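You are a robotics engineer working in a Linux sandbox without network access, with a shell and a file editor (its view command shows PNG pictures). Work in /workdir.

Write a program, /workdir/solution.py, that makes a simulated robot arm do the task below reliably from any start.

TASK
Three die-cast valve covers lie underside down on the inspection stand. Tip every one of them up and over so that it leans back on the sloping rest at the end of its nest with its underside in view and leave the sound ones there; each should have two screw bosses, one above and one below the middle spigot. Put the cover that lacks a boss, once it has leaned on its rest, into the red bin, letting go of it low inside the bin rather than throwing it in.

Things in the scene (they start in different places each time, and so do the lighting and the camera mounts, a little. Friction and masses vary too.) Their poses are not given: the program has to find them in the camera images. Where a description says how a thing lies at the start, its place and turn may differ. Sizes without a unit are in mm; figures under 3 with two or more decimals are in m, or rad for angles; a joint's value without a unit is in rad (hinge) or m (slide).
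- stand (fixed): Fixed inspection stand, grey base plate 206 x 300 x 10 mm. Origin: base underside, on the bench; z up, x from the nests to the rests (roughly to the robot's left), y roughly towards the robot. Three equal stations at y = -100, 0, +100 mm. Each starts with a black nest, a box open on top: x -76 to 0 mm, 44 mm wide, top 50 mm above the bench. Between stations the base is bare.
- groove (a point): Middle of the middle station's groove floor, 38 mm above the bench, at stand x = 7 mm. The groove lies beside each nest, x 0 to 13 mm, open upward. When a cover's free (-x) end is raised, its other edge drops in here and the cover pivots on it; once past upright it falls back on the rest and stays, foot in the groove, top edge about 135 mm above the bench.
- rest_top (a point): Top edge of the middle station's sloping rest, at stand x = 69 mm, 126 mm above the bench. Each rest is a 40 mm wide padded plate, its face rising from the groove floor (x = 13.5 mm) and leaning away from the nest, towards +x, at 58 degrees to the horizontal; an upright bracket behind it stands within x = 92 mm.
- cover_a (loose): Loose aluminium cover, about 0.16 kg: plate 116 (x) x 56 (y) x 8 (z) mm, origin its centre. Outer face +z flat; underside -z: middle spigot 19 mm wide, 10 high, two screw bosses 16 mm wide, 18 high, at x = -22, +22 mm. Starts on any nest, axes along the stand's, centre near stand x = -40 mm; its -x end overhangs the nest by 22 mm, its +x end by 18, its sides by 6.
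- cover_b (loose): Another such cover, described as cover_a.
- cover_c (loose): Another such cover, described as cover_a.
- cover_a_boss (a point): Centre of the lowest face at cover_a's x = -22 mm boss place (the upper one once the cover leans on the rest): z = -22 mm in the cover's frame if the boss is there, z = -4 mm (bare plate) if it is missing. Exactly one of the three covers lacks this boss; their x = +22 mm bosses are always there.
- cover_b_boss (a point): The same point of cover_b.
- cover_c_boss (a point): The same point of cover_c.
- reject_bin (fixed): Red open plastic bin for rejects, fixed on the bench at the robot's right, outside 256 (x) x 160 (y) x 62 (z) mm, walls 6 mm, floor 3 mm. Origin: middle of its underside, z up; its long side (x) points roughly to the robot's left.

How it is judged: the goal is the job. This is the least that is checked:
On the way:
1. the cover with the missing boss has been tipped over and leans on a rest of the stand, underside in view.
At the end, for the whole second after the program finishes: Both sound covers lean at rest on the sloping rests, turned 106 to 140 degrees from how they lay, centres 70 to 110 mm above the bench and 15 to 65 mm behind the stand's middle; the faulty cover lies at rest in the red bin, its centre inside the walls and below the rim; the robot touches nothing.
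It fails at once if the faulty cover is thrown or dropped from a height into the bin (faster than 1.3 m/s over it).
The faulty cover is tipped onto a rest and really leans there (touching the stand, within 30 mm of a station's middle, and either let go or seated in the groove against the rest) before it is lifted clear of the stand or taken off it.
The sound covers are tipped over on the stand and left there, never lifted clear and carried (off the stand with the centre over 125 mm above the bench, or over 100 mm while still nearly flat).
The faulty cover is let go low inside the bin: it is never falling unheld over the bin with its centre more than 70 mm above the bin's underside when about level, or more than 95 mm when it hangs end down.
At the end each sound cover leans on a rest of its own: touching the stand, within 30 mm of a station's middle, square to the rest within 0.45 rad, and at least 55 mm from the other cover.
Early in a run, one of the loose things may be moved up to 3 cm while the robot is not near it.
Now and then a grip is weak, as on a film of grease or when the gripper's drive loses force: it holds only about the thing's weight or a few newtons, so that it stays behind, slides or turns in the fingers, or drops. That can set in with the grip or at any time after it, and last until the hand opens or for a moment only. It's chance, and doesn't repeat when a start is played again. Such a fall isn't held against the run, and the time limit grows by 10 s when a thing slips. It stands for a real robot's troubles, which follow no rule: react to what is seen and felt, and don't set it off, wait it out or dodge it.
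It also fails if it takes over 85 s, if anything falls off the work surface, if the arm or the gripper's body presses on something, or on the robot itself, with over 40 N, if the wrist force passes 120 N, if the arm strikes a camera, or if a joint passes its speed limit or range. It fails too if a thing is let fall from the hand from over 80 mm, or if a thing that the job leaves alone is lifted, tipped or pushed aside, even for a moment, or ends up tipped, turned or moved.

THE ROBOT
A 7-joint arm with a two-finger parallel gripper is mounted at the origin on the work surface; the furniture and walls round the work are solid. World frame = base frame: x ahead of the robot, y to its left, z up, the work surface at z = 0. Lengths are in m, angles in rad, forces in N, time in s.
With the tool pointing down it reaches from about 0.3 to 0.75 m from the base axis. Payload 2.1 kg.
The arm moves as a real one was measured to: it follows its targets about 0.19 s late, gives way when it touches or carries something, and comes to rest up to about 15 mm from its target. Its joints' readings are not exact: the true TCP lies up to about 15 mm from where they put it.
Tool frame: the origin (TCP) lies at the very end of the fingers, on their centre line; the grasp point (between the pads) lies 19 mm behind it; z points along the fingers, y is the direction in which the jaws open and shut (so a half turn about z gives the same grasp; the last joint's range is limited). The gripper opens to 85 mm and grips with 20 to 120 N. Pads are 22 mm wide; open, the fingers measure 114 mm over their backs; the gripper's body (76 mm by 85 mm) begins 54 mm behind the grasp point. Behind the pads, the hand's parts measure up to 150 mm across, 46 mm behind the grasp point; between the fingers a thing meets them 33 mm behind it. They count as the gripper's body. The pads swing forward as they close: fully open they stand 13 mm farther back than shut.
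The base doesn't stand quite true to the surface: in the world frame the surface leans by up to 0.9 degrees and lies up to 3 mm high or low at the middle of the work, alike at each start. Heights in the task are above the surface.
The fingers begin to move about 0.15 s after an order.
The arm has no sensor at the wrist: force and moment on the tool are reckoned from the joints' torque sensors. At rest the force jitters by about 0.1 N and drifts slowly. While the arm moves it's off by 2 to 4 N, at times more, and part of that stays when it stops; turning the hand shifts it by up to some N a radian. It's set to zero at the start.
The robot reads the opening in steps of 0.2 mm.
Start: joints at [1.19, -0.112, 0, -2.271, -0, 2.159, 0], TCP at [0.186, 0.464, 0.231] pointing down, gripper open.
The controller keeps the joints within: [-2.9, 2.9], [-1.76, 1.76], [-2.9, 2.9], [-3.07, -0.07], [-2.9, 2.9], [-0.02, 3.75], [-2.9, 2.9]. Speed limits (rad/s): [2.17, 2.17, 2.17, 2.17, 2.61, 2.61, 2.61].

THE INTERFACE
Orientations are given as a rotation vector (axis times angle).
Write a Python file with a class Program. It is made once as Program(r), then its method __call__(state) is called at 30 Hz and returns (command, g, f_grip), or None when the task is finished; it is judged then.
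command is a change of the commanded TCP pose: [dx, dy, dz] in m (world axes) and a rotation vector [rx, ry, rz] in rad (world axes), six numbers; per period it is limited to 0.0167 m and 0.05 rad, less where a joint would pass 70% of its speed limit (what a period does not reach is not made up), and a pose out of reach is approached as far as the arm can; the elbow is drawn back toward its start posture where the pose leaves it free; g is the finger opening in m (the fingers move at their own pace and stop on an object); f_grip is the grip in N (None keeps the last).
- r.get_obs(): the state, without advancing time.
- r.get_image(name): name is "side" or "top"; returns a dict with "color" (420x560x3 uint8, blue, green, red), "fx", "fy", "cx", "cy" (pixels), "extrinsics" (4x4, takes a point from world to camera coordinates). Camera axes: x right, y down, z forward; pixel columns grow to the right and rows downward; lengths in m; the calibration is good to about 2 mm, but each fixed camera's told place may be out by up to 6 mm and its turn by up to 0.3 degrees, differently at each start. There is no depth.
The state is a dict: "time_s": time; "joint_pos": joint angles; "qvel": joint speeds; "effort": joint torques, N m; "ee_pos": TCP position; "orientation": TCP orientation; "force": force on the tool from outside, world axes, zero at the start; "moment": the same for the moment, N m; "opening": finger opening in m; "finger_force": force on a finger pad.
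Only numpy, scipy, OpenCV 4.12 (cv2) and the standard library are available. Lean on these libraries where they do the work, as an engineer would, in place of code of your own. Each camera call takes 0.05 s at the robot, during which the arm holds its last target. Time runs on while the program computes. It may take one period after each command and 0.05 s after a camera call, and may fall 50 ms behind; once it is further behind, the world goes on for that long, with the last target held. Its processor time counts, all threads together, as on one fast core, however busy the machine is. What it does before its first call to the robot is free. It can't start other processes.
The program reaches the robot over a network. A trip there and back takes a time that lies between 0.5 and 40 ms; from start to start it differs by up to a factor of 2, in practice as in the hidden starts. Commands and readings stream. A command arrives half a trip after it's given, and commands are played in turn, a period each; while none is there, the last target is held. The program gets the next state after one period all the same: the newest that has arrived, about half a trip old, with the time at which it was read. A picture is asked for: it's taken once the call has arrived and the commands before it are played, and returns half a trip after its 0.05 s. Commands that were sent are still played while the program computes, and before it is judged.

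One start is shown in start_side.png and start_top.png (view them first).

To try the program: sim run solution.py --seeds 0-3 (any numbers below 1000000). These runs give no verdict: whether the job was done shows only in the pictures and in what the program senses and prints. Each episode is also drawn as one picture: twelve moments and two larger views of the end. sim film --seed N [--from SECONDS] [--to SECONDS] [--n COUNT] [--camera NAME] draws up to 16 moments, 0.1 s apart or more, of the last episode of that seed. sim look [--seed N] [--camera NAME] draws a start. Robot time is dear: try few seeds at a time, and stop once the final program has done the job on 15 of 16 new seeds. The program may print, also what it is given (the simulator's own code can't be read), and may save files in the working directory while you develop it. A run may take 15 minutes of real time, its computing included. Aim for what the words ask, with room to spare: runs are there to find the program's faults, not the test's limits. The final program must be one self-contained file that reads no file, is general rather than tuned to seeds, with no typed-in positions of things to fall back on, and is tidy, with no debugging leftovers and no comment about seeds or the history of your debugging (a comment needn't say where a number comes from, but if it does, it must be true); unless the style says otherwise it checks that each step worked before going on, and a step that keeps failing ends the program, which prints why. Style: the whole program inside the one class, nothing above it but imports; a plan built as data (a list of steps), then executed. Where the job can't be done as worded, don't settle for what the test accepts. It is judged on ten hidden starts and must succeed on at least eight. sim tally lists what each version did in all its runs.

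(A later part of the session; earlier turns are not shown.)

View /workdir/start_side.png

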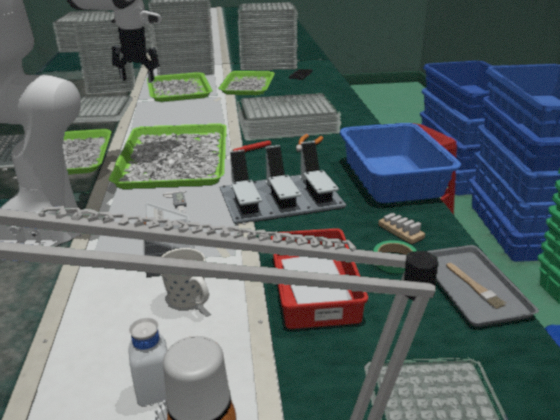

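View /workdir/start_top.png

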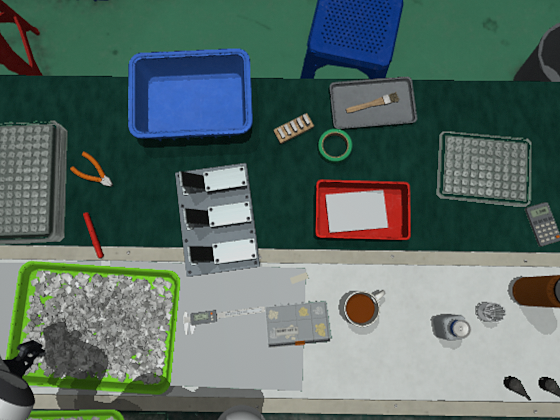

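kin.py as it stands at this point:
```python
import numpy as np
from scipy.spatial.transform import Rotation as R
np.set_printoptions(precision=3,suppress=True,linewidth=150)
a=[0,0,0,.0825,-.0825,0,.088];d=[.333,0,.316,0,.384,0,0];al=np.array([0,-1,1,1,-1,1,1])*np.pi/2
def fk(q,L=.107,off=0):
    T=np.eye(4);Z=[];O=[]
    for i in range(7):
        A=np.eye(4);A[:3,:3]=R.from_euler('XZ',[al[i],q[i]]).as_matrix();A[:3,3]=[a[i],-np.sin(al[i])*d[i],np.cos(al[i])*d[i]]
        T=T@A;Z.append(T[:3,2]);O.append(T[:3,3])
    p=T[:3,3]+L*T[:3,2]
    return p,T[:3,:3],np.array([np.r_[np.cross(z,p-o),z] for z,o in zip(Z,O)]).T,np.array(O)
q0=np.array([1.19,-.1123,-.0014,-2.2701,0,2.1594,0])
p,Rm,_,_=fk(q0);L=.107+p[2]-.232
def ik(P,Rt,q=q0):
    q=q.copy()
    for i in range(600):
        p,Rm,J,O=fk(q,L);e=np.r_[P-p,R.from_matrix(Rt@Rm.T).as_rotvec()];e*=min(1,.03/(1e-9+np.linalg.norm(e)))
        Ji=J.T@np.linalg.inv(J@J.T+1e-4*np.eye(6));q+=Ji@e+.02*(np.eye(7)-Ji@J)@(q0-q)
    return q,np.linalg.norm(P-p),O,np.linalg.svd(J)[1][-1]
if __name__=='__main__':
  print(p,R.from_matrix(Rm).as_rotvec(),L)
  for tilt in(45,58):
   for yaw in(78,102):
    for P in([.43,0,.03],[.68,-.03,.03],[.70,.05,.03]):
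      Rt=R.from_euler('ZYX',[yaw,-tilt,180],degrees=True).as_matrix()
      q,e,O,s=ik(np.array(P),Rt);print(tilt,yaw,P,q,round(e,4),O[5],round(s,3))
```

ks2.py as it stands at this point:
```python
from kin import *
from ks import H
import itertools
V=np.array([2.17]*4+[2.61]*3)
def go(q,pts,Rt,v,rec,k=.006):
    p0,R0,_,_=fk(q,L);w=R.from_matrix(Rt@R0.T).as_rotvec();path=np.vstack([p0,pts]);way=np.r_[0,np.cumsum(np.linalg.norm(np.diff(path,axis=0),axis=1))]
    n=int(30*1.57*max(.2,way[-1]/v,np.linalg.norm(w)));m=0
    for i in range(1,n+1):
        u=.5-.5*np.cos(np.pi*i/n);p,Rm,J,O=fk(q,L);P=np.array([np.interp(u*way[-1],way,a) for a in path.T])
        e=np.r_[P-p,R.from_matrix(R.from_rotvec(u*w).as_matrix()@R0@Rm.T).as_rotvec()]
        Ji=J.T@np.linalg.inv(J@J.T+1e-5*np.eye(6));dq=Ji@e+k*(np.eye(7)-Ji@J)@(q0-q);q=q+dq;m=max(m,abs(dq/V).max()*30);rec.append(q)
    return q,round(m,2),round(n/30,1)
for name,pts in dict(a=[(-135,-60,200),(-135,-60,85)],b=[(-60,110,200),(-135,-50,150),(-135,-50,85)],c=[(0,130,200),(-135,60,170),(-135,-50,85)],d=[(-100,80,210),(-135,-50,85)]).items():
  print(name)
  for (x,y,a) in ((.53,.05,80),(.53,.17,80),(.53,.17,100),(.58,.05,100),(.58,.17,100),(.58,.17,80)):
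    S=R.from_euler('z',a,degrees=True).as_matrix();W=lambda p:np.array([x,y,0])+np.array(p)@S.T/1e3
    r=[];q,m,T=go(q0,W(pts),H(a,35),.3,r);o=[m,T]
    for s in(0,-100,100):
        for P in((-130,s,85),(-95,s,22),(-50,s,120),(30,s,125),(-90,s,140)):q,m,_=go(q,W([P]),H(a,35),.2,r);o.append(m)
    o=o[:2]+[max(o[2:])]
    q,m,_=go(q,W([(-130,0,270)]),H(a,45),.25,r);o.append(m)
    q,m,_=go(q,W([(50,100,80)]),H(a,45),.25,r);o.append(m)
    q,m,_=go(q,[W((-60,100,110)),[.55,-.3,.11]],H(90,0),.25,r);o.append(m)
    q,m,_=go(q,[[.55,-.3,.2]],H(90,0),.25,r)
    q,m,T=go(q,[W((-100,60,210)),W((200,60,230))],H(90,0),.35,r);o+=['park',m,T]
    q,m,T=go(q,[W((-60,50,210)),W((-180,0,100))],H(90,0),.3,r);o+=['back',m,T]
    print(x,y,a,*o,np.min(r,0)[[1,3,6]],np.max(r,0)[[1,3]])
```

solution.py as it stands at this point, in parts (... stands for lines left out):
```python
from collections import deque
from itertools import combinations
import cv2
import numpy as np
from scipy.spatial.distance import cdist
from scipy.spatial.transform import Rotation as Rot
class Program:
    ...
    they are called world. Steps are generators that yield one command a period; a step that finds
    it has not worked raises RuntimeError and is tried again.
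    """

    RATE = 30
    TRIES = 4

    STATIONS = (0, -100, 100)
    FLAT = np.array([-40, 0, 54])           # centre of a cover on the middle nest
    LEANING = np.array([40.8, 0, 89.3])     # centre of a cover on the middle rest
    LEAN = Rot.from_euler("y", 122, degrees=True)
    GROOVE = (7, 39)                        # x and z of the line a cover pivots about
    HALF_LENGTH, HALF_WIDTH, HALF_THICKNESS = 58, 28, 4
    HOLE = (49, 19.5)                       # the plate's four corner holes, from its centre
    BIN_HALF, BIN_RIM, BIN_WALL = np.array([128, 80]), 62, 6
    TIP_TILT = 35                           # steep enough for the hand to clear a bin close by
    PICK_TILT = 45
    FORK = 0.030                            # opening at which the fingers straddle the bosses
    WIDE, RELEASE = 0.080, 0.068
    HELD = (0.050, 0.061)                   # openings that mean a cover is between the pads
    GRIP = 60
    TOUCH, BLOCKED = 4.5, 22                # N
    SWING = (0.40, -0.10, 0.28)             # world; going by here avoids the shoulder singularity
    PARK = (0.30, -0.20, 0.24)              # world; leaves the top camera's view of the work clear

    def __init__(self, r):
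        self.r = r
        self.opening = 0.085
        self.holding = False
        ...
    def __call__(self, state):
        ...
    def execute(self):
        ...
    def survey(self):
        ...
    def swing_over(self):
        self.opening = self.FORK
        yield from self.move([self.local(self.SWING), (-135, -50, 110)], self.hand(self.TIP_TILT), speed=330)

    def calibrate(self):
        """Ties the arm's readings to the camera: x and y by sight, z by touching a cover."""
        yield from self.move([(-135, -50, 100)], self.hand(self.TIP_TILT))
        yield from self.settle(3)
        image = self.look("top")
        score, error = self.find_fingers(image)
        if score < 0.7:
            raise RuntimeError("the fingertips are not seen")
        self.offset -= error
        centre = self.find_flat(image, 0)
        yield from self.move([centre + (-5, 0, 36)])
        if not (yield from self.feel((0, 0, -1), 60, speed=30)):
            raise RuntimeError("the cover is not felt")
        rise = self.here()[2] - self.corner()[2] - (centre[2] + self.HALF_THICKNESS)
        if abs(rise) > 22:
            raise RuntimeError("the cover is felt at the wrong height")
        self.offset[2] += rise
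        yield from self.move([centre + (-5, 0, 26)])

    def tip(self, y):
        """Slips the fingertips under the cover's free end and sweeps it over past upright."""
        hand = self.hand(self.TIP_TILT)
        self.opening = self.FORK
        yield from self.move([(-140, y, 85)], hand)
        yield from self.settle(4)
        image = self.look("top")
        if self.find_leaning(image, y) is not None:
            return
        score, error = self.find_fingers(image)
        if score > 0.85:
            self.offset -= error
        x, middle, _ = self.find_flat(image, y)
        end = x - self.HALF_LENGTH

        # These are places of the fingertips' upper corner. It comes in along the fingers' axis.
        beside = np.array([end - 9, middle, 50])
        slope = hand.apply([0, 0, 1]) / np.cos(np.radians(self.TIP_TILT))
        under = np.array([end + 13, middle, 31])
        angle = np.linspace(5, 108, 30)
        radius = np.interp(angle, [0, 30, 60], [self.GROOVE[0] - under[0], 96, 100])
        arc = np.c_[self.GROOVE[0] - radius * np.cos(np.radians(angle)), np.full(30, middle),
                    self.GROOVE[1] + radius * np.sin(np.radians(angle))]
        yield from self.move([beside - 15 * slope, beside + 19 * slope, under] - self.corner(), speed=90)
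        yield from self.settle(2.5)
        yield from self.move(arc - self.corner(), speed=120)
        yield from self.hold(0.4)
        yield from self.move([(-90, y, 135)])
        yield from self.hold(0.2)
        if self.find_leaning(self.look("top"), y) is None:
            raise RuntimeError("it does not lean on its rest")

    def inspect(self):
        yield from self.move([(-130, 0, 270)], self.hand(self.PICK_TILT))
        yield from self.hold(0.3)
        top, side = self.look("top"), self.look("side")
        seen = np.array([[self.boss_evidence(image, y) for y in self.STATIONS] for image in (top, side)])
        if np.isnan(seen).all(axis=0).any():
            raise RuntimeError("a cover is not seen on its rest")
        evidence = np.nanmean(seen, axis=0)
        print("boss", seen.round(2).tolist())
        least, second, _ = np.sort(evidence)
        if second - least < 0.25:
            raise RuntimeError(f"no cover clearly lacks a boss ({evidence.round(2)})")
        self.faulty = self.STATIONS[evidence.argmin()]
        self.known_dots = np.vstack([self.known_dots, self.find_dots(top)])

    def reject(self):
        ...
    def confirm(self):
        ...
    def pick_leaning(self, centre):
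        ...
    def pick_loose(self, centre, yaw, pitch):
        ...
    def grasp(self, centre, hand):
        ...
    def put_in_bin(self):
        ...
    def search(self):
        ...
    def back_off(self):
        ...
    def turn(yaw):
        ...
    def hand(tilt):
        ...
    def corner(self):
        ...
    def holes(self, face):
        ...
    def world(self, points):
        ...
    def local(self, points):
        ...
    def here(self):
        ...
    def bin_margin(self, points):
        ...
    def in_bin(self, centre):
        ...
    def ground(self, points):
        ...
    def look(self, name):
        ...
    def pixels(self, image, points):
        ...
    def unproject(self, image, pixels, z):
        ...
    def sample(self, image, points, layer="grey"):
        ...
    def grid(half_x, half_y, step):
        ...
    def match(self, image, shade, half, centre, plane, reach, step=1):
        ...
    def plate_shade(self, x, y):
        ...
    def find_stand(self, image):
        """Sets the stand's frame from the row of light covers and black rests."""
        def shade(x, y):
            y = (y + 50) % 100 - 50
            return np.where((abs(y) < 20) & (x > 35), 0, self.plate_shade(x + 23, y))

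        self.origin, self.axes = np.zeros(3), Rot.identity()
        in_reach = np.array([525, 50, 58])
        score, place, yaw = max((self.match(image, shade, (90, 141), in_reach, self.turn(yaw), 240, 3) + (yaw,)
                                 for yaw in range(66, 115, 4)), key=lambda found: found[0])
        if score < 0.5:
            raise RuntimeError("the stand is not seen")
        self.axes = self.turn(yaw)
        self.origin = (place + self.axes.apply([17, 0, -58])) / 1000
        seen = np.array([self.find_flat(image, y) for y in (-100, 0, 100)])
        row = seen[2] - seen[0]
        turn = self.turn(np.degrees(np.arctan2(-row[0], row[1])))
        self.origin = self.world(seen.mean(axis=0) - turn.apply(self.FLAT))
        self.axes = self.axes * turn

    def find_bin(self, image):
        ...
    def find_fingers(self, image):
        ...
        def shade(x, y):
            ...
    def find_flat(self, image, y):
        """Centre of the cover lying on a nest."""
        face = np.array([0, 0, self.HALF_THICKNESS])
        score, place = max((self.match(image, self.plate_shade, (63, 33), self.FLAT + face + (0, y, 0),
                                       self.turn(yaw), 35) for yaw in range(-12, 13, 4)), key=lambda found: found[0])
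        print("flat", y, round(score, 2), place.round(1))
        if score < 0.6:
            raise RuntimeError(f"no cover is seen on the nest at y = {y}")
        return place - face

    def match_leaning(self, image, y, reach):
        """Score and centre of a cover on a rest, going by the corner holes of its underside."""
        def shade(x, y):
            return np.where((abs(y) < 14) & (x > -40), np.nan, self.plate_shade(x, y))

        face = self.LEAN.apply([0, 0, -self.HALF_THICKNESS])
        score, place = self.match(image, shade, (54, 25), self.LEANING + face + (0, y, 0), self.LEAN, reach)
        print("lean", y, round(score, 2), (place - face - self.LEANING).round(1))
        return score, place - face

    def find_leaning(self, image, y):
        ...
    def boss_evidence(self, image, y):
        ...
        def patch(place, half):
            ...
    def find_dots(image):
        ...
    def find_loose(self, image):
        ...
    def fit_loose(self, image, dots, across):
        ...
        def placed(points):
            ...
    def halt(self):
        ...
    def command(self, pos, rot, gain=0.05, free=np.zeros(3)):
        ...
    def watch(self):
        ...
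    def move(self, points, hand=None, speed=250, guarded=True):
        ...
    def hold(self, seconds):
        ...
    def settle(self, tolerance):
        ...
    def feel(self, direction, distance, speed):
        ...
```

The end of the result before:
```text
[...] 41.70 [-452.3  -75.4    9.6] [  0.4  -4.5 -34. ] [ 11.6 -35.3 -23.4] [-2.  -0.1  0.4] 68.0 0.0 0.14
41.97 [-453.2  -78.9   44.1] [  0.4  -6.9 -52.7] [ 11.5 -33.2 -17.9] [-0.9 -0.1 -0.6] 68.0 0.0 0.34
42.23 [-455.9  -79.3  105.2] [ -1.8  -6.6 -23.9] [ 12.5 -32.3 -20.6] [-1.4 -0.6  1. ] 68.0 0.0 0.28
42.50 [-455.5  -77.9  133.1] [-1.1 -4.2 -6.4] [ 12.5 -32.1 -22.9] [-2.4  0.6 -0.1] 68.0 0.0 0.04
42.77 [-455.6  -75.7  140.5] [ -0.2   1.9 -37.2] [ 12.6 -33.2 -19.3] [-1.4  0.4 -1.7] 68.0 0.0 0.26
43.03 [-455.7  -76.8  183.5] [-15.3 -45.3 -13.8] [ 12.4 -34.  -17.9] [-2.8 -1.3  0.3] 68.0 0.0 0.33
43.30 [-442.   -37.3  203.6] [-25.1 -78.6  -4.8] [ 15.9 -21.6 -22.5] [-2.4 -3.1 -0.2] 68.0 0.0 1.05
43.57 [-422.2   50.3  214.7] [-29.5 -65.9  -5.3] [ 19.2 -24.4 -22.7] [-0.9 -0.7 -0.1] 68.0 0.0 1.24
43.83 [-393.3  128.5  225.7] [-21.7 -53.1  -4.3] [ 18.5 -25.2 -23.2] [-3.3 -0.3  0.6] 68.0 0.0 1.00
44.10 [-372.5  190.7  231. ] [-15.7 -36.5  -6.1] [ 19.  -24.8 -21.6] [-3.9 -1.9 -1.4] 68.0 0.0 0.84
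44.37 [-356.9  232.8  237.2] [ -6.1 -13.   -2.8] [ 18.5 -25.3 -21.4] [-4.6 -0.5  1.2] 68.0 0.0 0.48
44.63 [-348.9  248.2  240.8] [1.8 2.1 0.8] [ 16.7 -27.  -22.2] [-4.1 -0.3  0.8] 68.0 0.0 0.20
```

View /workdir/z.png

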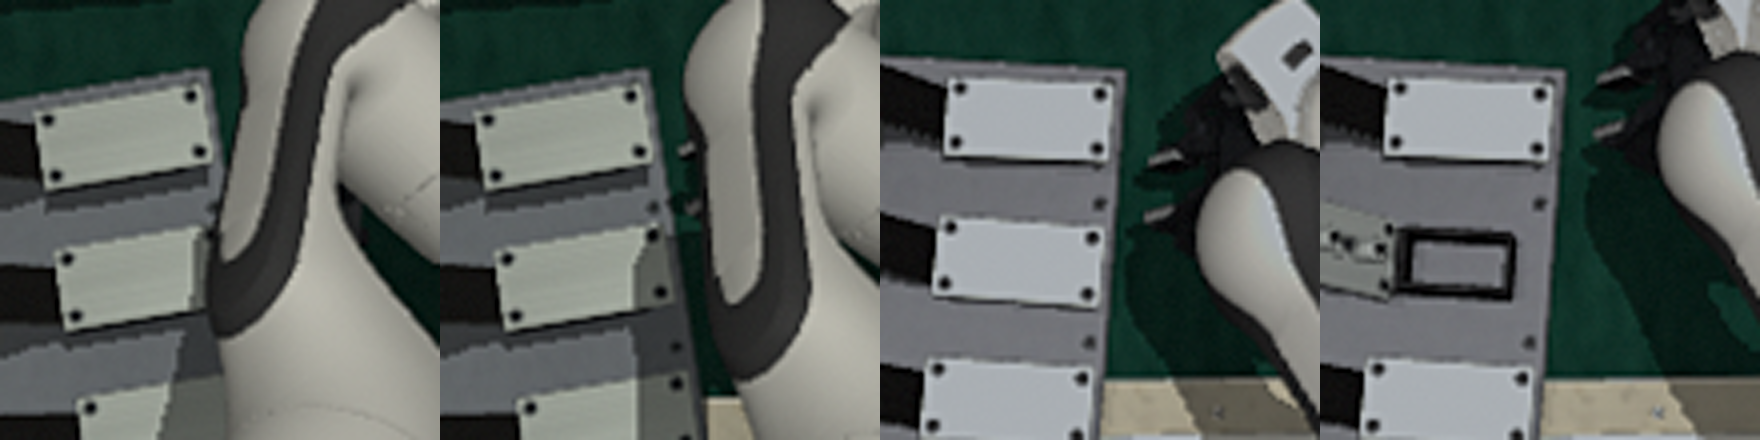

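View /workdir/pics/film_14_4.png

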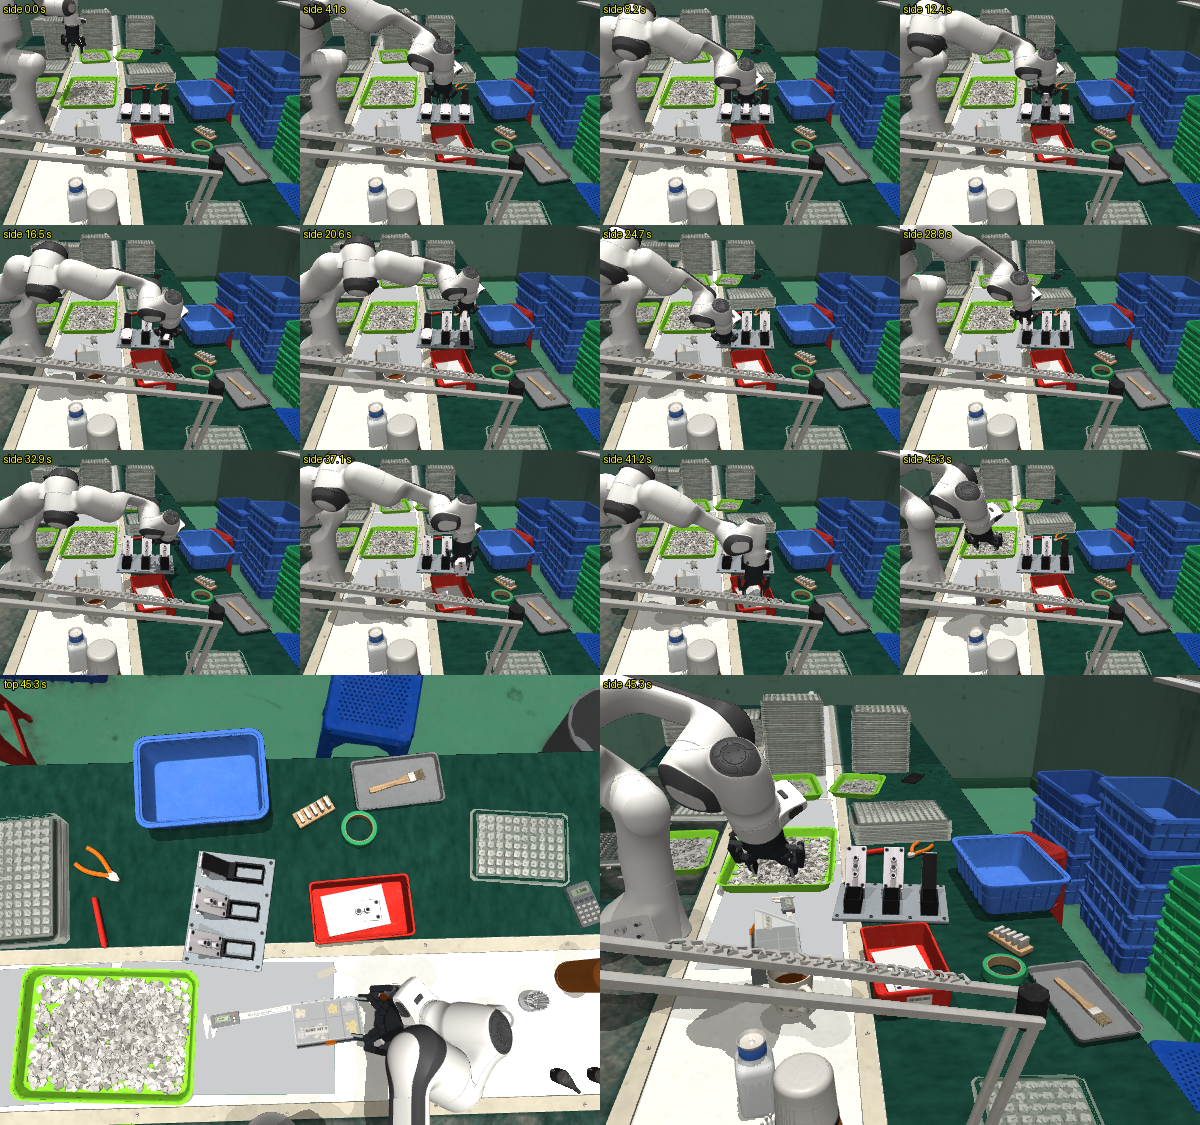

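```bash
cd /workdir; cat > ks5.py <<'E'
from kin import *
import pickle,glob
V=np.array([2.17]*4+[2.61]*3)
for f in ['d/r5566_1598.pkl','d/r5698_1327.pkl','d/r5549_703.pkl']:
    log=pickle.load(open(f,'rb'))['log'];print(f)
    for i in range(30,200,12):print(round(log[i]['time_s'],1),log[i]['joint_pos'],log[i]['ee_pos'])
    for k in(0,.002,.005,.01,.02,.04):
        q=q0.copy();E=[]
        for l in log[:400]:
            for _ in range(2):
                p,Rm,J,O=fk(q,L);e=np.r_[l['ee_pos']-p,(R.from_rotvec(l['orientation'])*R.from_matrix(Rm).inv()).as_rotvec()]
                Ji=J.T@np.linalg.inv(J@J.T+1e-5*np.eye(6));q=q+Ji@e+k/2*(np.eye(7)-Ji@J)@(q0-q)
            E.append(np.linalg.norm(q-l['joint_pos']))
        print(k,np.array(E)[40::30])
E
python3 ks5.py
```

```text
d/r5566_1598.pkl
1.3 [ 1.146 -0.268 -0.073 -2.427 -0.     2.187 -0.144] [0.215 0.403 0.237]
1.7 [ 1.064 -0.482 -0.177 -2.606 -0.025  2.199 -0.348] [0.247 0.321 0.244]
2.1 [ 0.904 -0.717 -0.344 -2.745 -0.097  2.169 -0.65 ] [0.289 0.215 0.253]
2.5 [ 0.703 -0.845 -0.567 -2.747 -0.169  2.074 -1.045] [0.326 0.096 0.261]
2.9 [ 0.609 -0.769 -0.816 -2.56  -0.175  1.972 -1.463] [ 0.367 -0.028  0.275]
3.3 [ 0.75  -0.486 -1.109 -2.314  0.045  1.925 -1.851] [ 0.419 -0.088  0.264]
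3.7 [ 0.95   0.012 -1.278 -2.167  0.575  1.908 -2.22 ] [ 0.496 -0.034  0.236]
4.1 [ 0.579  0.451 -0.873 -1.951  0.839  1.836 -2.364] [ 0.557 -0.003  0.15 ]
4.5 [ 0.359  0.562 -0.64  -1.787  0.882  1.821 -2.382] [0.6   0.013 0.125]
4.9 [ 0.233  0.598 -0.485 -1.722  0.868  1.829 -2.365] [0.614 0.028 0.112]
5.3 [ 0.138  0.598 -0.365 -1.717  0.822  1.883 -2.345] [0.619 0.029 0.101]
5.7 [ 0.062  0.597 -0.267 -1.705  0.778  1.917 -2.314] [0.625 0.032 0.098]
6.1 [-0.016  0.583 -0.193 -1.69   0.718  1.925 -2.288] [0.629 0.019 0.107]
6.5 [-0.098  0.493 -0.139 -1.635  0.651  1.822 -2.213] [0.635 0.003 0.181]
6.9 [-0.132  0.513 -0.073 -1.672  0.634  1.868 -2.204] [0.627 0.016 0.154]
0 [0.013 0.203 1.214 3.044 3.377 3.324 3.62  3.515 3.731 3.607 3.782]
0.002 [0.013 0.204 1.218 3.055 3.393 3.34  3.64  3.535 3.754 3.631 3.81 ]
0.005 [0.014 0.206 1.223 3.072 3.417 3.367 3.673 3.57  3.79  3.668 3.846]
0.01 [0.015 0.208 1.231 3.098 3.453 3.404 3.709 3.603 3.818 3.692 3.866]
0.02 [0.016 0.212 1.244 3.141 3.499 3.44  3.735 3.62  3.829 3.699 3.871]
0.04 [0.019 0.213 1.266 3.197 3.534 3.457 3.741 3.622 3.83  3.699 3.871]
d/r5698_1327.pkl
1.1 [ 1.143 -0.272 -0.07  -2.432 -0.     2.191 -0.128] [0.215 0.402 0.237]
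1.5 [ 1.056 -0.496 -0.171 -2.619 -0.037  2.207 -0.311] [0.248 0.317 0.244]
1.9 [ 0.886 -0.743 -0.339 -2.766 -0.115  2.186 -0.594] [0.291 0.21  0.253]
2.3 [ 0.68  -0.883 -0.572 -2.774 -0.195  2.103 -0.967] [0.329 0.089 0.262]
2.7 [ 0.58  -0.814 -0.821 -2.595 -0.199  2.021 -1.363] [ 0.37  -0.035  0.276]
3.1 [ 0.732 -0.553 -1.111 -2.371  0.013  2.016 -1.712] [ 0.424 -0.092  0.26 ]
3.5 [ 1.315 -0.237 -1.61  -2.265  0.276  2.128 -1.901] [ 0.487 -0.058  0.195]
3.9 [ 1.761 -0.457 -1.97  -2.129  0.115  2.228 -1.799] [ 0.548 -0.041  0.165]
4.3 [ 1.909 -0.707 -2.055 -2.01  -0.034  2.262 -1.712] [ 0.585 -0.015  0.126]
4.7 [ 1.928 -0.778 -2.056 -1.972 -0.108  2.267 -1.669] [ 0.596 -0.014  0.115]
5.1 [ 1.938 -0.832 -2.056 -1.959 -0.159  2.288 -1.639] [ 0.602 -0.01   0.103]
5.5 [ 1.945 -0.861 -2.05  -1.942 -0.192  2.289 -1.614] [ 0.607 -0.008  0.101]
6.0 [ 1.945 -0.881 -2.035 -1.951 -0.216  2.308 -1.585] [0.609 0.003 0.1  ]
6.4 [ 1.959 -0.874 -1.981 -2.137 -0.238  2.482 -1.481] [0.577 0.09  0.09 ]
6.8 [ 1.962 -0.853 -1.993 -2.161 -0.246  2.505 -1.468] [0.572 0.088 0.084]
0 [0.013 0.183 0.871 0.445 0.281 0.205 0.216 0.202 0.188 0.2   0.178 0.167]
0.002 [0.013 0.184 0.87  0.472 0.347 0.313 0.353 0.36  0.368 0.406 0.412 0.421]
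0.005 [0.014 0.184 0.869 0.508 0.428 0.435 0.493 0.504 0.516 0.564 0.576 0.58 ]
0.01 [0.015 0.185 0.868 0.562 0.53  0.563 0.619 0.615 0.613 0.656 0.662 0.647]
0.02 [0.016 0.185 0.867 0.648 0.651 0.676 0.7   0.669 0.649 0.688 0.692 0.651]
0.04 [0.018 0.182 0.871 0.758 0.742 0.717 0.713 0.674 0.651 0.699 0.702 0.63 ]
d/r5549_703.pkl
1.3 [ 1.14  -0.284 -0.073 -2.444 -0.002  2.196 -0.129] [0.217 0.399 0.237]
1.7 [ 1.045 -0.518 -0.179 -2.636 -0.044  2.212 -0.312] [0.251 0.31  0.245]
2.1 [ 0.866 -0.771 -0.355 -2.782 -0.128  2.189 -0.6  ] [0.295 0.2   0.254]
2.5 [ 0.66  -0.903 -0.597 -2.781 -0.208  2.11  -0.972] [0.333 0.078 0.263]
2.9 [ 0.575 -0.823 -0.851 -2.59  -0.202  2.034 -1.357] [ 0.374 -0.046  0.277]
3.3 [ 0.772 -0.557 -1.173 -2.381  0.019  2.061 -1.7  ] [ 0.43  -0.097  0.248]
3.7 [ 1.366 -0.357 -1.702 -2.249  0.168  2.19  -1.833] [ 0.498 -0.087  0.185]
4.1 [ 1.699 -0.573 -1.99  -2.113  0.035  2.25  -1.785] [ 0.547 -0.083  0.143]
4.5 [ 1.785 -0.74  -2.038 -2.022 -0.071  2.263 -1.726] [ 0.574 -0.073  0.118]
4.9 [ 1.787 -0.788 -2.038 -2.013 -0.129  2.276 -1.695] [ 0.577 -0.074  0.107]
5.3 [ 1.792 -0.824 -2.037 -2.003 -0.166  2.287 -1.668] [ 0.581 -0.073  0.1  ]
5.7 [ 1.792 -0.843 -2.026 -1.998 -0.191  2.291 -1.644] [ 0.585 -0.069  0.1  ]
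6.1 [ 1.79  -0.84  -1.965 -2.181 -0.204  2.459 -1.556] [0.563 0.013 0.091]
6.5 [ 1.778 -0.807 -1.958 -2.245 -0.207  2.506 -1.534] [0.548 0.023 0.085]
6.9 [ 1.79  -0.807 -1.982 -2.25  -0.216  2.523 -1.534] [0.546 0.019 0.075]
0 [0.014 0.18  0.76  0.446 0.316 0.297 0.309 0.292 0.297 0.29  0.262 0.286]
0.002 [0.015 0.18  0.758 0.471 0.376 0.39  0.426 0.422 0.447 0.466 0.458 0.497]
0.005 [0.015 0.18  0.756 0.506 0.449 0.494 0.544 0.541 0.572 0.602 0.596 0.628]
0.01 [0.016 0.18  0.753 0.558 0.541 0.603 0.651 0.632 0.654 0.684 0.667 0.678]
0.02 [0.017 0.179 0.75  0.64  0.649 0.694 0.717 0.675 0.686 0.717 0.686 0.669]
0.04 [0.02  0.174 0.753 0.742 0.729 0.719 0.727 0.679 0.69  0.731 0.681 0.638]
```

```bash
cd /workdir; cat > ks6.py <<'E'
from kin import *
import pickle,glob
A=[];b=[]
for f in glob.glob('d/r*.pkl')+glob.glob('d/old/r*.pkl'):
    log=pickle.load(open(f,'rb'))['log'];Q=np.array([l['joint_pos'] for l in log])
    for i in range(0,len(Q)-6,6):
        q=Q[i+3];n=np.linalg.svd(fk(q,L)[2])[2][-1];dq=(Q[i+6]-Q[i])/6
        A.append(np.r_[n*(q0-q),n*dq]);b.append(n@dq)
A=np.array(A);b=np.array(b);np.set_printoptions(precision=4)
for c in([0,1,2,3,4,5,6],[2],[0,2],[2,4],[1,2,3,4,5],[2,4,6]):
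    k=np.linalg.lstsq(A[:,c],b,rcond=None)[0];print(c,k,np.std(b-A[:,c]@k)/np.std(b))
E
python3 ks6.py
```

```text
[0, 1, 2, 3, 4, 5, 6] [-0.0027  0.0088  0.0141  0.0258  0.0136  0.024  -0.0025] 0.554197467075465
[2] [0.0024] 0.8894005296737493
[0, 2] [-0.0099  0.0046] 0.8404834961300414
[2, 4] [0.0066 0.0134] 0.7903357853803598
[1, 2, 3, 4, 5] [ 0.0154  0.0137 -0.0031  0.0124  0.0251] 0.5724425760299244
[2, 4, 6] [ 0.0124  0.0192 -0.0051] 0.6269649087621559
```

```bash
cd /workdir; cat > ks7.py <<'E'
src=open('ks2.py').read().split('for name')[0].replace('k*(np.eye(7)-Ji@J)@(q0-q)','(np.eye(7)-Ji@J)@(K*(q0-q))')
exec(src)
K0=np.array([0,.012,.014,.02,.0136,.024,0])
for name,legs in dict(cur=[([(.4,-.1,.28),'c'],35)],a=[([(.40,-.1,.28),'c'],55)],b=[([(.42,-.12,.22)],50),(['c'],45)],c=[([(.40,-.2,.22),'c'],55)],d=[([(.38,-.15,.22),(.52,-.16,.16),'c'],55)]).items():
 for f in (1,1.5):
  K=K0*f;print(name,f)
  for (x,y,a) in ((.53,.05,80),(.53,.17,80),(.53,.17,100),(.557,.16,98.6),(.57,.133,86),(.58,.05,100),(.58,.17,100)):
    S=R.from_euler('z',a,degrees=True).as_matrix();W=lambda p:np.array([x,y,0])+np.array(p)@S.T/1e3
    r=[];q=q0;o=[]
    for pts,t in legs:
        q,m,T=go(q,[W((-135,-50,110)) if p=='c' else p for p in pts],H(a,t),.33,r);o+=[m,T]
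    q,m,T=go(q,[W((-135,-50,100))],H(a,35),.01,r);o+=['q2',q[1].round(2)]
    for s in(0,-100,100):
        for P in((-130,s,85),(-95,s,22),(-50,s,120),(30,s,125),(-90,s,140)):q,m,_=go(q,W([P]),H(a,35),.1,r)
        o+=[q[1].round(2),m]
    q,m,_=go(q,W([(-130,0,270)]),H(a,45),.25,r);o+=['insp',q[1].round(2),m]
    print(x,y,a,*o,np.min(r,0)[[1,3,6]])
E
python3 ks7.py
```

```text
cur 1
0.53 0.05 80 0.69 4.0 q2 -0.85 -0.7 0.11 -0.96 0.08 -0.42 0.15 insp -0.47 0.35 [-1.066 -2.817 -1.966]
0.53 0.17 80 0.7 4.1 q2 -0.73 -0.62 0.16 -0.88 0.12 -0.47 0.23 insp -0.45 0.3 [-0.975 -2.812 -1.797]
0.53 0.17 100 1.0 4.3 q2 -0.98 -0.84 0.07 -1.08 0.06 -0.56 0.09 insp -0.73 0.38 [-1.2   -2.772 -1.903]
0.557 0.16 98.6 1.06 4.4 q2 -1.04 -0.9 0.07 -1.13 0.06 -0.64 0.08 insp -0.81 0.39 [-1.257 -2.774 -1.885]
0.57 0.133 86 0.89 4.2 q2 -0.93 -0.82 0.1 -1.06 0.08 -0.57 0.14 insp -0.69 0.34 [-1.173 -2.799 -1.767]
0.58 0.05 100 1.13 4.3 q2 -1.18 -1.01 0.09 -1.24 0.11 -0.78 0.08 insp -0.98 0.46 [-1.38  -2.772 -1.907]
0.58 0.17 100 1.19 4.5 q2 -1.1 -0.97 0.06 -1.2 0.06 -0.72 0.08 insp -0.89 0.4 [-1.329 -2.769 -1.894]
cur 1.5
0.53 0.05 80 1.07 4.0 q2 -0.86 -0.69 0.11 -0.96 0.08 -0.29 0.17 insp 0.13 0.55 [-1.084 -2.818 -2.265]
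0.53 0.17 80 1.68 4.1 q2 -0.74 -0.62 0.16 -0.9 0.11 -0.38 0.26 insp -0.24 0.3 [-0.993 -2.813 -1.956]
0.53 0.17 100 5.72 4.3 q2 0.52 0.29 0.06 0.56 0.06 0.05 0.07 insp 0.23 0.38 [-0.836 -2.773 -2.505]
0.557 0.16 98.6 6.47 4.4 q2 0.57 0.35 0.06 0.63 0.06 0.1 0.07 insp 0.29 0.39 [-0.838 -2.774 -2.491]
0.57 0.133 86 2.66 4.2 q2 -0.95 -0.82 0.1 -1.07 0.08 -0.51 0.14 insp -0.66 0.34 [-1.188 -2.799 -1.983]
0.58 0.05 100 4.51 4.3 q2 -1.2 -1.01 0.09 -1.24 0.11 -0.77 0.09 insp -0.99 0.46 [-1.395 -2.772 -2.116]
0.58 0.17 100 2.93 4.5 q2 0.65 0.42 0.06 0.73 0.06 0.17 0.06 insp 0.38 0.41 [-0.832 -2.77  -2.412]
a 1
0.53 0.05 80 0.52 4.0 q2 -0.85 -0.7 0.11 -0.96 0.08 -0.42 0.15 insp -0.47 0.35 [-1.075 -2.892 -1.966]
0.53 0.17 80 0.49 4.1 q2 -0.72 -0.62 0.16 -0.88 0.12 -0.47 0.23 insp -0.45 0.3 [-0.992 -2.885 -1.81 ]
0.53 0.17 100 0.63 4.3 q2 -0.99 -0.84 0.07 -1.08 0.06 -0.56 0.09 insp -0.73 0.38 [-1.2   -2.824 -1.862]
0.557 0.16 98.6 0.67 4.4 q2 -1.05 -0.9 0.07 -1.13 0.06 -0.64 0.08 insp -0.81 0.39 [-1.258 -2.826 -1.827]
0.57 0.133 86 0.6 4.2 q2 -0.93 -0.82 0.1 -1.06 0.08 -0.57 0.14 insp -0.69 0.34 [-1.172 -2.864 -1.789]
0.58 0.05 100 0.76 4.3 q2 -1.21 -1.01 0.09 -1.24 0.11 -0.78 0.08 insp -0.98 0.46 [-1.38  -2.824 -1.887]
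0.58 0.17 100 0.71 4.5 q2 -1.12 -0.97 0.06 -1.2 0.06 -0.72 0.08 insp -0.89 0.4 [-1.329 -2.82  -1.824]
a 1.5
0.53 0.05 80 0.61 4.0 q2 -0.85 -0.69 0.11 -0.96 0.08 -0.29 0.17 insp 0.13 0.55 [-1.084 -2.892 -2.265]
0.53 0.17 80 0.57 4.1 q2 -0.72 -0.62 0.16 -0.9 0.11 -0.38 0.26 insp -0.24 0.3 [-0.992 -2.885 -1.956]
0.53 0.17 100 0.76 4.3 q2 -1.01 -0.84 0.07 -1.08 0.06 -0.51 0.09 insp -0.73 0.38 [-1.215 -2.824 -1.927]
0.557 0.16 98.6 0.81 4.4 q2 -1.07 -0.9 0.07 -1.14 0.06 -0.6 0.08 insp -0.81 0.39 [-1.272 -2.827 -1.913]
0.57 0.133 86 0.7 4.2 q2 -0.94 -0.82 0.1 -1.07 0.08 -0.51 0.14 insp -0.66 0.34 [-1.188 -2.864 -1.845]
0.58 0.05 100 0.94 4.3 q2 -1.23 -1.01 0.09 -1.24 0.11 -0.77 0.09 insp -0.99 0.46 [-1.395 -2.824 -1.929]
0.58 0.17 100 0.87 4.5 q2 -1.14 -0.96 0.06 -1.2 0.06 -0.7 0.08 insp -0.9 0.4 [-1.343 -2.82  -1.916]
b 1
0.53 0.05 80 0.49 3.0 0.59 0.8 q2 -0.84 -0.7 0.11 -0.96 0.08 -0.42 0.15 insp -0.47 0.35 [-1.066 -2.971 -1.966]
0.53 0.17 80 0.49 3.0 0.55 1.1 q2 -0.72 -0.62 0.16 -0.88 0.12 -0.47 0.23 insp -0.45 0.3 [-0.975 -2.971 -1.871]
0.53 0.17 100 0.52 3.0 0.44 1.3 q2 -0.99 -0.84 0.07 -1.08 0.06 -0.56 0.09 insp -0.73 0.38 [-1.2   -2.89  -2.044]
0.557 0.16 98.6 0.52 3.0 0.46 1.3 q2 -1.04 -0.9 0.07 -1.13 0.06 -0.64 0.08 insp -0.81 0.39 [-1.257 -2.895 -2.033]
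0.57 0.133 86 0.5 3.0 0.53 1.2 q2 -0.92 -0.82 0.1 -1.06 0.08 -0.57 0.14 insp -0.69 0.34 [-1.172 -2.946 -1.926]
0.58 0.05 100 0.52 3.0 0.48 1.2 q2 -1.18 -1.01 0.09 -1.24 0.11 -0.78 0.08 insp -0.98 0.46 [-1.38  -2.89  -2.044]
0.58 0.17 100 0.52 3.0 0.45 1.4 q2 -1.11 -0.97 0.06 -1.2 0.06 -0.72 0.08 insp -0.89 0.4 [-1.329 -2.89  -2.044]
b 1.5
0.53 0.05 80 0.51 3.0 0.61 0.8 q2 -0.85 -0.69 0.11 -0.96 0.08 -0.29 0.17 insp 0.13 0.55 [-1.084 -2.971 -2.265]
0.53 0.17 80 0.51 3.0 0.57 1.1 q2 -0.73 -0.62 0.16 -0.9 0.11 -0.38 0.26 insp -0.24 0.3 [-0.992 -2.971 -1.956]
0.53 0.17 100 0.54 3.0 0.44 1.3 q2 -1.01 -0.84 0.07 -1.08 0.06 -0.51 0.09 insp -0.73 0.38 [-1.215 -2.89  -2.087]
0.557 0.16 98.6 0.53 3.0 0.46 1.3 q2 -1.06 -0.9 0.07 -1.14 0.06 -0.6 0.08 insp -0.81 0.39 [-1.272 -2.895 -2.077]
0.57 0.133 86 0.52 3.0 0.53 1.2 q2 -0.94 -0.82 0.1 -1.07 0.08 -0.51 0.14 insp -0.66 0.34 [-1.188 -2.946 -1.987]
0.58 0.05 100 0.54 3.0 0.47 1.2 q2 -1.21 -1.01 0.09 -1.24 0.11 -0.77 0.09 insp -0.99 0.46 [-1.395 -2.89  -2.087]
0.58 0.17 100 0.54 3.0 0.45 1.4 q2 -1.13 -0.96 0.06 -1.2 0.06 -0.7 0.08 insp -0.9 0.4 [-1.343 -2.89  -2.087]
c 1
0.53 0.05 80 0.49 4.3 q2 -0.86 -0.7 0.11 -0.96 0.08 -0.42 0.15 insp -0.47 0.35 [-1.086 -2.975 -1.966]
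0.53 0.17 80 0.54 4.7 q2 -0.73 -0.62 0.16 -0.88 0.12 -0.47 0.23 insp -0.45 0.3 [-1.004 -2.962 -1.823]
0.53 0.17 100 0.68 4.9 q2 -1.01 -0.84 0.07 -1.08 0.06 -0.56 0.09 insp -0.73 0.38 [-1.2   -2.905 -1.976]
0.557 0.16 98.6 0.67 4.9 q2 -1.06 -0.9 0.07 -1.13 0.06 -0.64 0.08 insp -0.81 0.39 [-1.258 -2.908 -1.962]
0.57 0.133 86 0.57 4.8 q2 -0.94 -0.82 0.1 -1.06 0.08 -0.57 0.14 insp -0.69 0.34 [-1.173 -2.945 -1.872]
0.58 0.05 100 0.66 4.7 q2 -1.22 -1.01 0.09 -1.24 0.11 -0.78 0.08 insp -0.98 0.46 [-1.38  -2.908 -1.982]
0.58 0.17 100 0.7 5.1 q2 -1.13 -0.97 0.06 -1.2 0.06 -0.72 0.08 insp -0.89 0.4 [-1.329 -2.902 -1.971]
c 1.5
0.53 0.05 80 0.6 4.3 q2 -0.86 -0.69 0.11 -0.96 0.08 -0.29 0.17 insp 0.13 0.55 [-1.084 -2.976 -2.265]
0.53 0.17 80 0.67 4.7 q2 -0.72 -0.62 0.16 -0.9 0.11 -0.38 0.26 insp -0.24 0.3 [-0.992 -2.963 -1.956]
0.53 0.17 100 0.91 4.9 q2 -1.02 -0.84 0.07 -1.08 0.06 -0.51 0.09 insp -0.73 0.38 [-1.215 -2.905 -2.061]
0.557 0.16 98.6 0.9 4.9 q2 -1.07 -0.9 0.07 -1.14 0.06 -0.6 0.08 insp -0.81 0.39 [-1.272 -2.908 -2.051]
0.57 0.133 86 0.73 4.8 q2 -0.95 -0.82 0.1 -1.07 0.08 -0.51 0.14 insp -0.66 0.34 [-1.188 -2.946 -1.962]
0.58 0.05 100 0.87 4.7 q2 -1.24 -1.01 0.09 -1.24 0.11 -0.77 0.09 insp -0.99 0.46 [-1.396 -2.908 -2.061]
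0.58 0.17 100 0.96 5.1 q2 -1.15 -0.97 0.06 -1.2 0.06 -0.7 0.08 insp -0.9 0.4 [-1.343 -2.903 -2.061]
d 1
0.53 0.05 80 0.67 4.2 q2 -0.86 -0.7 0.11 -0.96 0.08 -0.42 0.15 insp -0.47 0.35 [-1.095 -2.986 -1.966]
0.53 0.17 80 0.75 4.7 q2 -0.74 -0.63 0.16 -0.88 0.12 -0.47 0.23 insp -0.45 0.3 [-1.039 -2.968 -1.797]
0.53 0.17 100 0.91 4.9 q2 -1.02 -0.84 0.07 -1.08 0.06 -0.56 0.09 insp -0.73 0.38 [-1.218 -2.911 -1.928]
0.557 0.16 98.6 0.9 4.9 q2 -1.07 -0.9 0.07 -1.13 0.06 -0.64 0.08 insp -0.81 0.39 [-1.258 -2.915 -1.918]
0.57 0.133 86 0.78 4.7 q2 -0.94 -0.82 0.1 -1.06 0.08 -0.57 0.14 insp -0.69 0.34 [-1.173 -2.954 -1.836]
0.58 0.05 100 0.86 4.6 q2 -1.22 -1.01 0.09 -1.24 0.11 -0.78 0.08 insp -0.98 0.46 [-1.38  -2.917 -1.943]
0.58 0.17 100 0.93 5.0 q2 -1.13 -0.97 0.06 -1.2 0.06 -0.72 0.08 insp -0.89 0.4 [-1.329 -2.909 -1.923]
d 1.5
0.53 0.05 80 0.77 4.2 q2 -0.87 -0.69 0.11 -0.96 0.08 -0.29 0.17 insp 0.13 0.55 [-1.084 -2.987 -2.265]
0.53 0.17 80 0.89 4.7 q2 -0.74 -0.62 0.16 -0.9 0.11 -0.38 0.26 insp -0.24 0.3 [-1.016 -2.969 -1.956]
0.53 0.17 100 1.15 4.9 q2 -1.03 -0.84 0.07 -1.08 0.06 -0.51 0.09 insp -0.73 0.38 [-1.227 -2.912 -2.027]
0.557 0.16 98.6 1.14 4.9 q2 -1.08 -0.9 0.07 -1.14 0.06 -0.6 0.08 insp -0.81 0.39 [-1.272 -2.916 -2.016]
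0.57 0.133 86 0.93 4.7 q2 -0.96 -0.82 0.1 -1.07 0.08 -0.51 0.14 insp -0.66 0.34 [-1.188 -2.954 -1.927]
0.58 0.05 100 1.05 4.6 q2 -1.24 -1.01 0.09 -1.24 0.11 -0.77 0.09 insp -0.99 0.46 [-1.396 -2.917 -2.033]
0.58 0.17 100 1.18 5.0 q2 -1.15 -0.97 0.06 -1.2 0.06 -0.7 0.08 insp -0.9 0.4 [-1.343 -2.91  -2.024]
```

```bash
cd /workdir; python3 - <<'E'
s=open('solution.py').read()
def rep(a,b):
    global s
    assert s.count(a)==1,a
    s=s.replace(a,b)
rep('STATIONS = (0, -100, 100)','STATIONS = (0, 100, -100)')
rep('SWING = (0.40, -0.10, 0.28)             # world; going by here avoids the shoulder singularity','SWING = (0.42, -0.12, 0.24)             # world; from here the arm reaches out elbow aside')
rep('''        self.opening = self.FORK
        yield from self.move([self.local(self.SWING), (-135, -50, 110)], self.hand(self.TIP_TILT), speed=330)
''','''        """Comes round so that the forearm does not hide the fingers from the top camera."""
        self.opening = self.FORK
        yield from self.move([self.local(self.SWING)], self.hand(52), speed=310)
''')
rep("[(-135, -50, 100)], self.hand(self.TIP_TILT))","[(-135, -50, 100)], self.hand(self.PICK_TILT), speed=220)")
rep("yield from self.move([centre + (-5, 0, 36)])","yield from self.move([centre + (-5, 0, 38)], self.hand(self.TIP_TILT))")
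rep("[(-130, 0, 270)], self.hand(self.PICK_TILT)","[(-140, -40, 270)], self.hand(52)")
open('solution.py','w').write(s)
E
cat > droptail.py <<'E'

_Q=Program
class Program(_Q):
    DROPS=eval(open('/workdir/drops.txt').read())
    def __call__(s,st):
        c=super().__call__(st)
        if c is None: return c
        if not hasattr(s,'dq') and hasattr(s,'faulty'):
            k=min(s.DROPS,key=lambda k:np.hypot(k[0]-s.origin[0]*1e3,k[1]-s.origin[1]*1e3));s.dq=list(s.DROPS[k]);s.dt=-1
        if hasattr(s,'dq'):
            if s.dq and s.holding and s.here()[0]<s.dq[0] and st['time_s']>s.dt+2:
                print('DROP',round(st['time_s'],1),s.here().round());s.dq.pop(0);s.dt=st['time_s']+.35
            if st['time_s']<s.dt: c=(c[0],.061,c[2])
        return c
E
echo "{(557,160):[-130],(555,70):[20],(544,55):[-20],(572,97):[-90],(570,133):[60],(569,66):[-60]}" > drops.txt
sed -i 's/^        print("flat".*$//; s/^        print("lean".*$//' solution.py; python3 - <<'E'
s=open('/workdir/solution.py').read()
s=s.replace("key=lambda found: found[0])\n\n        if score < 0.6","key=lambda found: found[0])\n        if score < 0.6").replace("self.LEAN, reach)\n\n","self.LEAN, reach)\n")
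open('/workdir/solution.py','w').write(s)
E
mv d/r*.pkl d/old; cat solution.py devtail.py droptail.py > devd.py; sim run devd.py --seeds 1-4
```

```text
seed 1: ran (59.0 s, 0.31 s of it while the program computed)
  peaks (forces smoothed over 0.04 s; joint_speed as a share of its limit): {'wrist_N': 11.91, 'joint_speed': 0.55}
  printed:
    fingers 0.97 [10.1  6.5  0. ] [0. 0. 0.]
    fingers 0.95 [ 0. -0. -0.] [-10.1  -6.5  -0.3]
    fingers 0.64 [ -0.4 -38.1   0. ] [-10.1  -6.5  -0.3]
    fingers 0.96 [ 0.  0. -0.] [-10.1  -6.5  -0.3]
    boss [[0.949999988079071, 0.9200000166893005, 0.14000000059604645], [1.0, 0.8899999856948853, 0.029999999329447746]]
    miss 0.9
    DROP 36.7 [-133.  -84.  111.]
    37.4 s: could not bin the faulty cover: it slipped out of the fingers
    loose 23 [(np.float64(0.1), array([-228.,  -28.,    4.]), 2, np.int64(0))]
    release [-485.9  112.2    8.5]
    loose 35 []
    Done: the cover from y = -100 is in the bin, the other two lean on their rests.
    r5566_1598 yaw 98.6 q2min -1.24 q4 -2.87 -1.43
seed 2: ran (57.5 s, 0.23 s of it while the program computed)
  peaks (forces smoothed over 0.04 s; joint_speed as a share of its limit): {'wrist_N': 12.88, 'joint_speed': 0.51}
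  printed:
    fingers 0.97 [ 4.1 -1.1 -0. ] [0. 0. 0.]
    fingers 0.96 [-0.  1. -0.] [-4.1  1.1 -0. ]
    fingers 0.43 [ -4.3 -26.6   0. ] [-4.1  0.1 -0. ]
    fingers 0.96 [ 0. -1. -0.] [-4.1  0.1 -0. ]
    boss [[1.0, 0.9700000286102295, 0.0], [1.0, 0.9599999785423279, 0.009999999776482582]]
    DROP 34.7 [  16. -106.  109.]
    miss 0.9
    35.4 s: could not bin the faulty cover: it slipped out of the fingers
    loose 41 [(np.float64(0.3), array([ -46., -106.,   55.]), -1, np.int64(0)), (np.float64(21.7), array([-384.,  209.,    7.]), -107, np.int64(6)), (np.float64(550.8), array([-406.,  181.,  101.]), -30, np.int64(36))]
    release [-315.3  -89.1    7. ]
    loose 28 [(np.float64(653.8), array([-360.,  -67.,    6.]), -112, np.int64(66))]
    Done: the cover from y = -100 is in the bin, the other two lean on their rests.
    r5549_703 yaw 81.7 q2min -1.10 q4 -2.94 -1.71
seed 3: ran (63.68 s, 0.21 s of it while the program computed)
  peaks (forces smoothed over 0.04 s; joint_speed as a share of its limit): {'wrist_N': 25.15, 'joint_speed': 0.64}
  printed:
    fingers 0.97 [-2.2  2.6  0. ] [0. 0. 0.]
    fingers 0.97 [-0.6  0.9  0. ] [ 2.2 -2.6 -0.7]
    fingers 0.41 [-7.2 28.4 -0. ] [ 2.8 -3.4 -0.7]
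    fingers 0.96 [ 1.2 -0.6 -0. ] [ 2.8 -3.4 -0.7]
    boss [[0.019999999552965164, 1.0, 1.0], [0.019999999552965164, 1.0, 1.0]]
    miss 1.2
    DROP 35.8 [-24.  -7. 114.]
    36.5 s: could not bin the faulty cover: it slipped out of the fingers
    loose 39 [(np.float64(0.2), array([-147.,   -8.,   10.]), 0, np.int64(-6)), (np.float64(33.0), array([-414.,  193.,   51.]), -46, np.int64(66)), (np.float64(909.2), array([-301.,  229.,    6.]), -43, np.int64(-66))]
    47.3 s: could not bin the faulty cover: the hand ran into something
    53.4 s: could not bin the faulty cover: the hand ran into something
    release [-416.8  -41.     8.3]
    loose 32 []
    Done: the cover from y = 0 is in the bin, the other two lean on their rests.
    r5435_552 yaw 91.8 q2min -1.19 q4 -2.90 -1.44
seed 4: ran (62.03 s, 0.2 s of it while the program computed)
  peaks (forces smoothed over 0.04 s; joint_speed as a share of its limit): {'wrist_N': 31.06, 'joint_speed': 0.66}
  printed:
    fingers 0.97 [ 1.2 10.3 -0. ] [0. 0. 0.]
    fingers 0.95 [ 0.5  0.1 -0. ] [ -1.2 -10.3   0.4]
    fingers 0.54 [19.4 36.6 -0. ] [ -1.8 -10.4   0.4]
    fingers 0.95 [-0.5 -0.2 -0. ] [ -1.8 -10.4   0.4]
    boss [[1.0, 1.0, 0.05000000074505806], [1.0, 0.8700000047683716, 0.0]]
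    miss 0.5
    DROP 36.0 [ -91. -106.  109.]
    36.7 s: could not bin the faulty cover: it slipped out of the fingers
    loose 29 [(np.float64(0.3), array([-196., -130.,    4.]), 45, np.int64(0)), (np.float64(882.4), array([-381.,  200.,    6.]), -39, np.int64(-66))]
    43.7 s: could not bin the faulty cover: the hand ran into something
    loose 28 [(np.float64(0.3), array([-196., -130.,    4.]), 45, np.int64(0))]
    51.7 s: could not bin the faulty cover: the hand ran into something
    loose 26 [(np.float64(0.3), array([-196., -130.,    4.]), 45, np.int64(0)), (np.float64(632.5), array([-459.,  146.,    6.]), -47, np.int64(-66))]
    59.7 s: could not bin the faulty cover: the hand ran into something
    Stopped: failed 4 times to bin the faulty cover.
    r5717_972 yaw 81.4 q2min -1.16 q4 -2.94 -1.53
seed 1 drawn, picture: /workdir/pics/film_18_1.png
seed 2 drawn, picture: /workdir/pics/film_18_2.png
seed 3 drawn, picture: /workdir/pics/film_18_3.png
seed 4 drawn, picture: /workdir/pics/film_18_4.png
4 run
```

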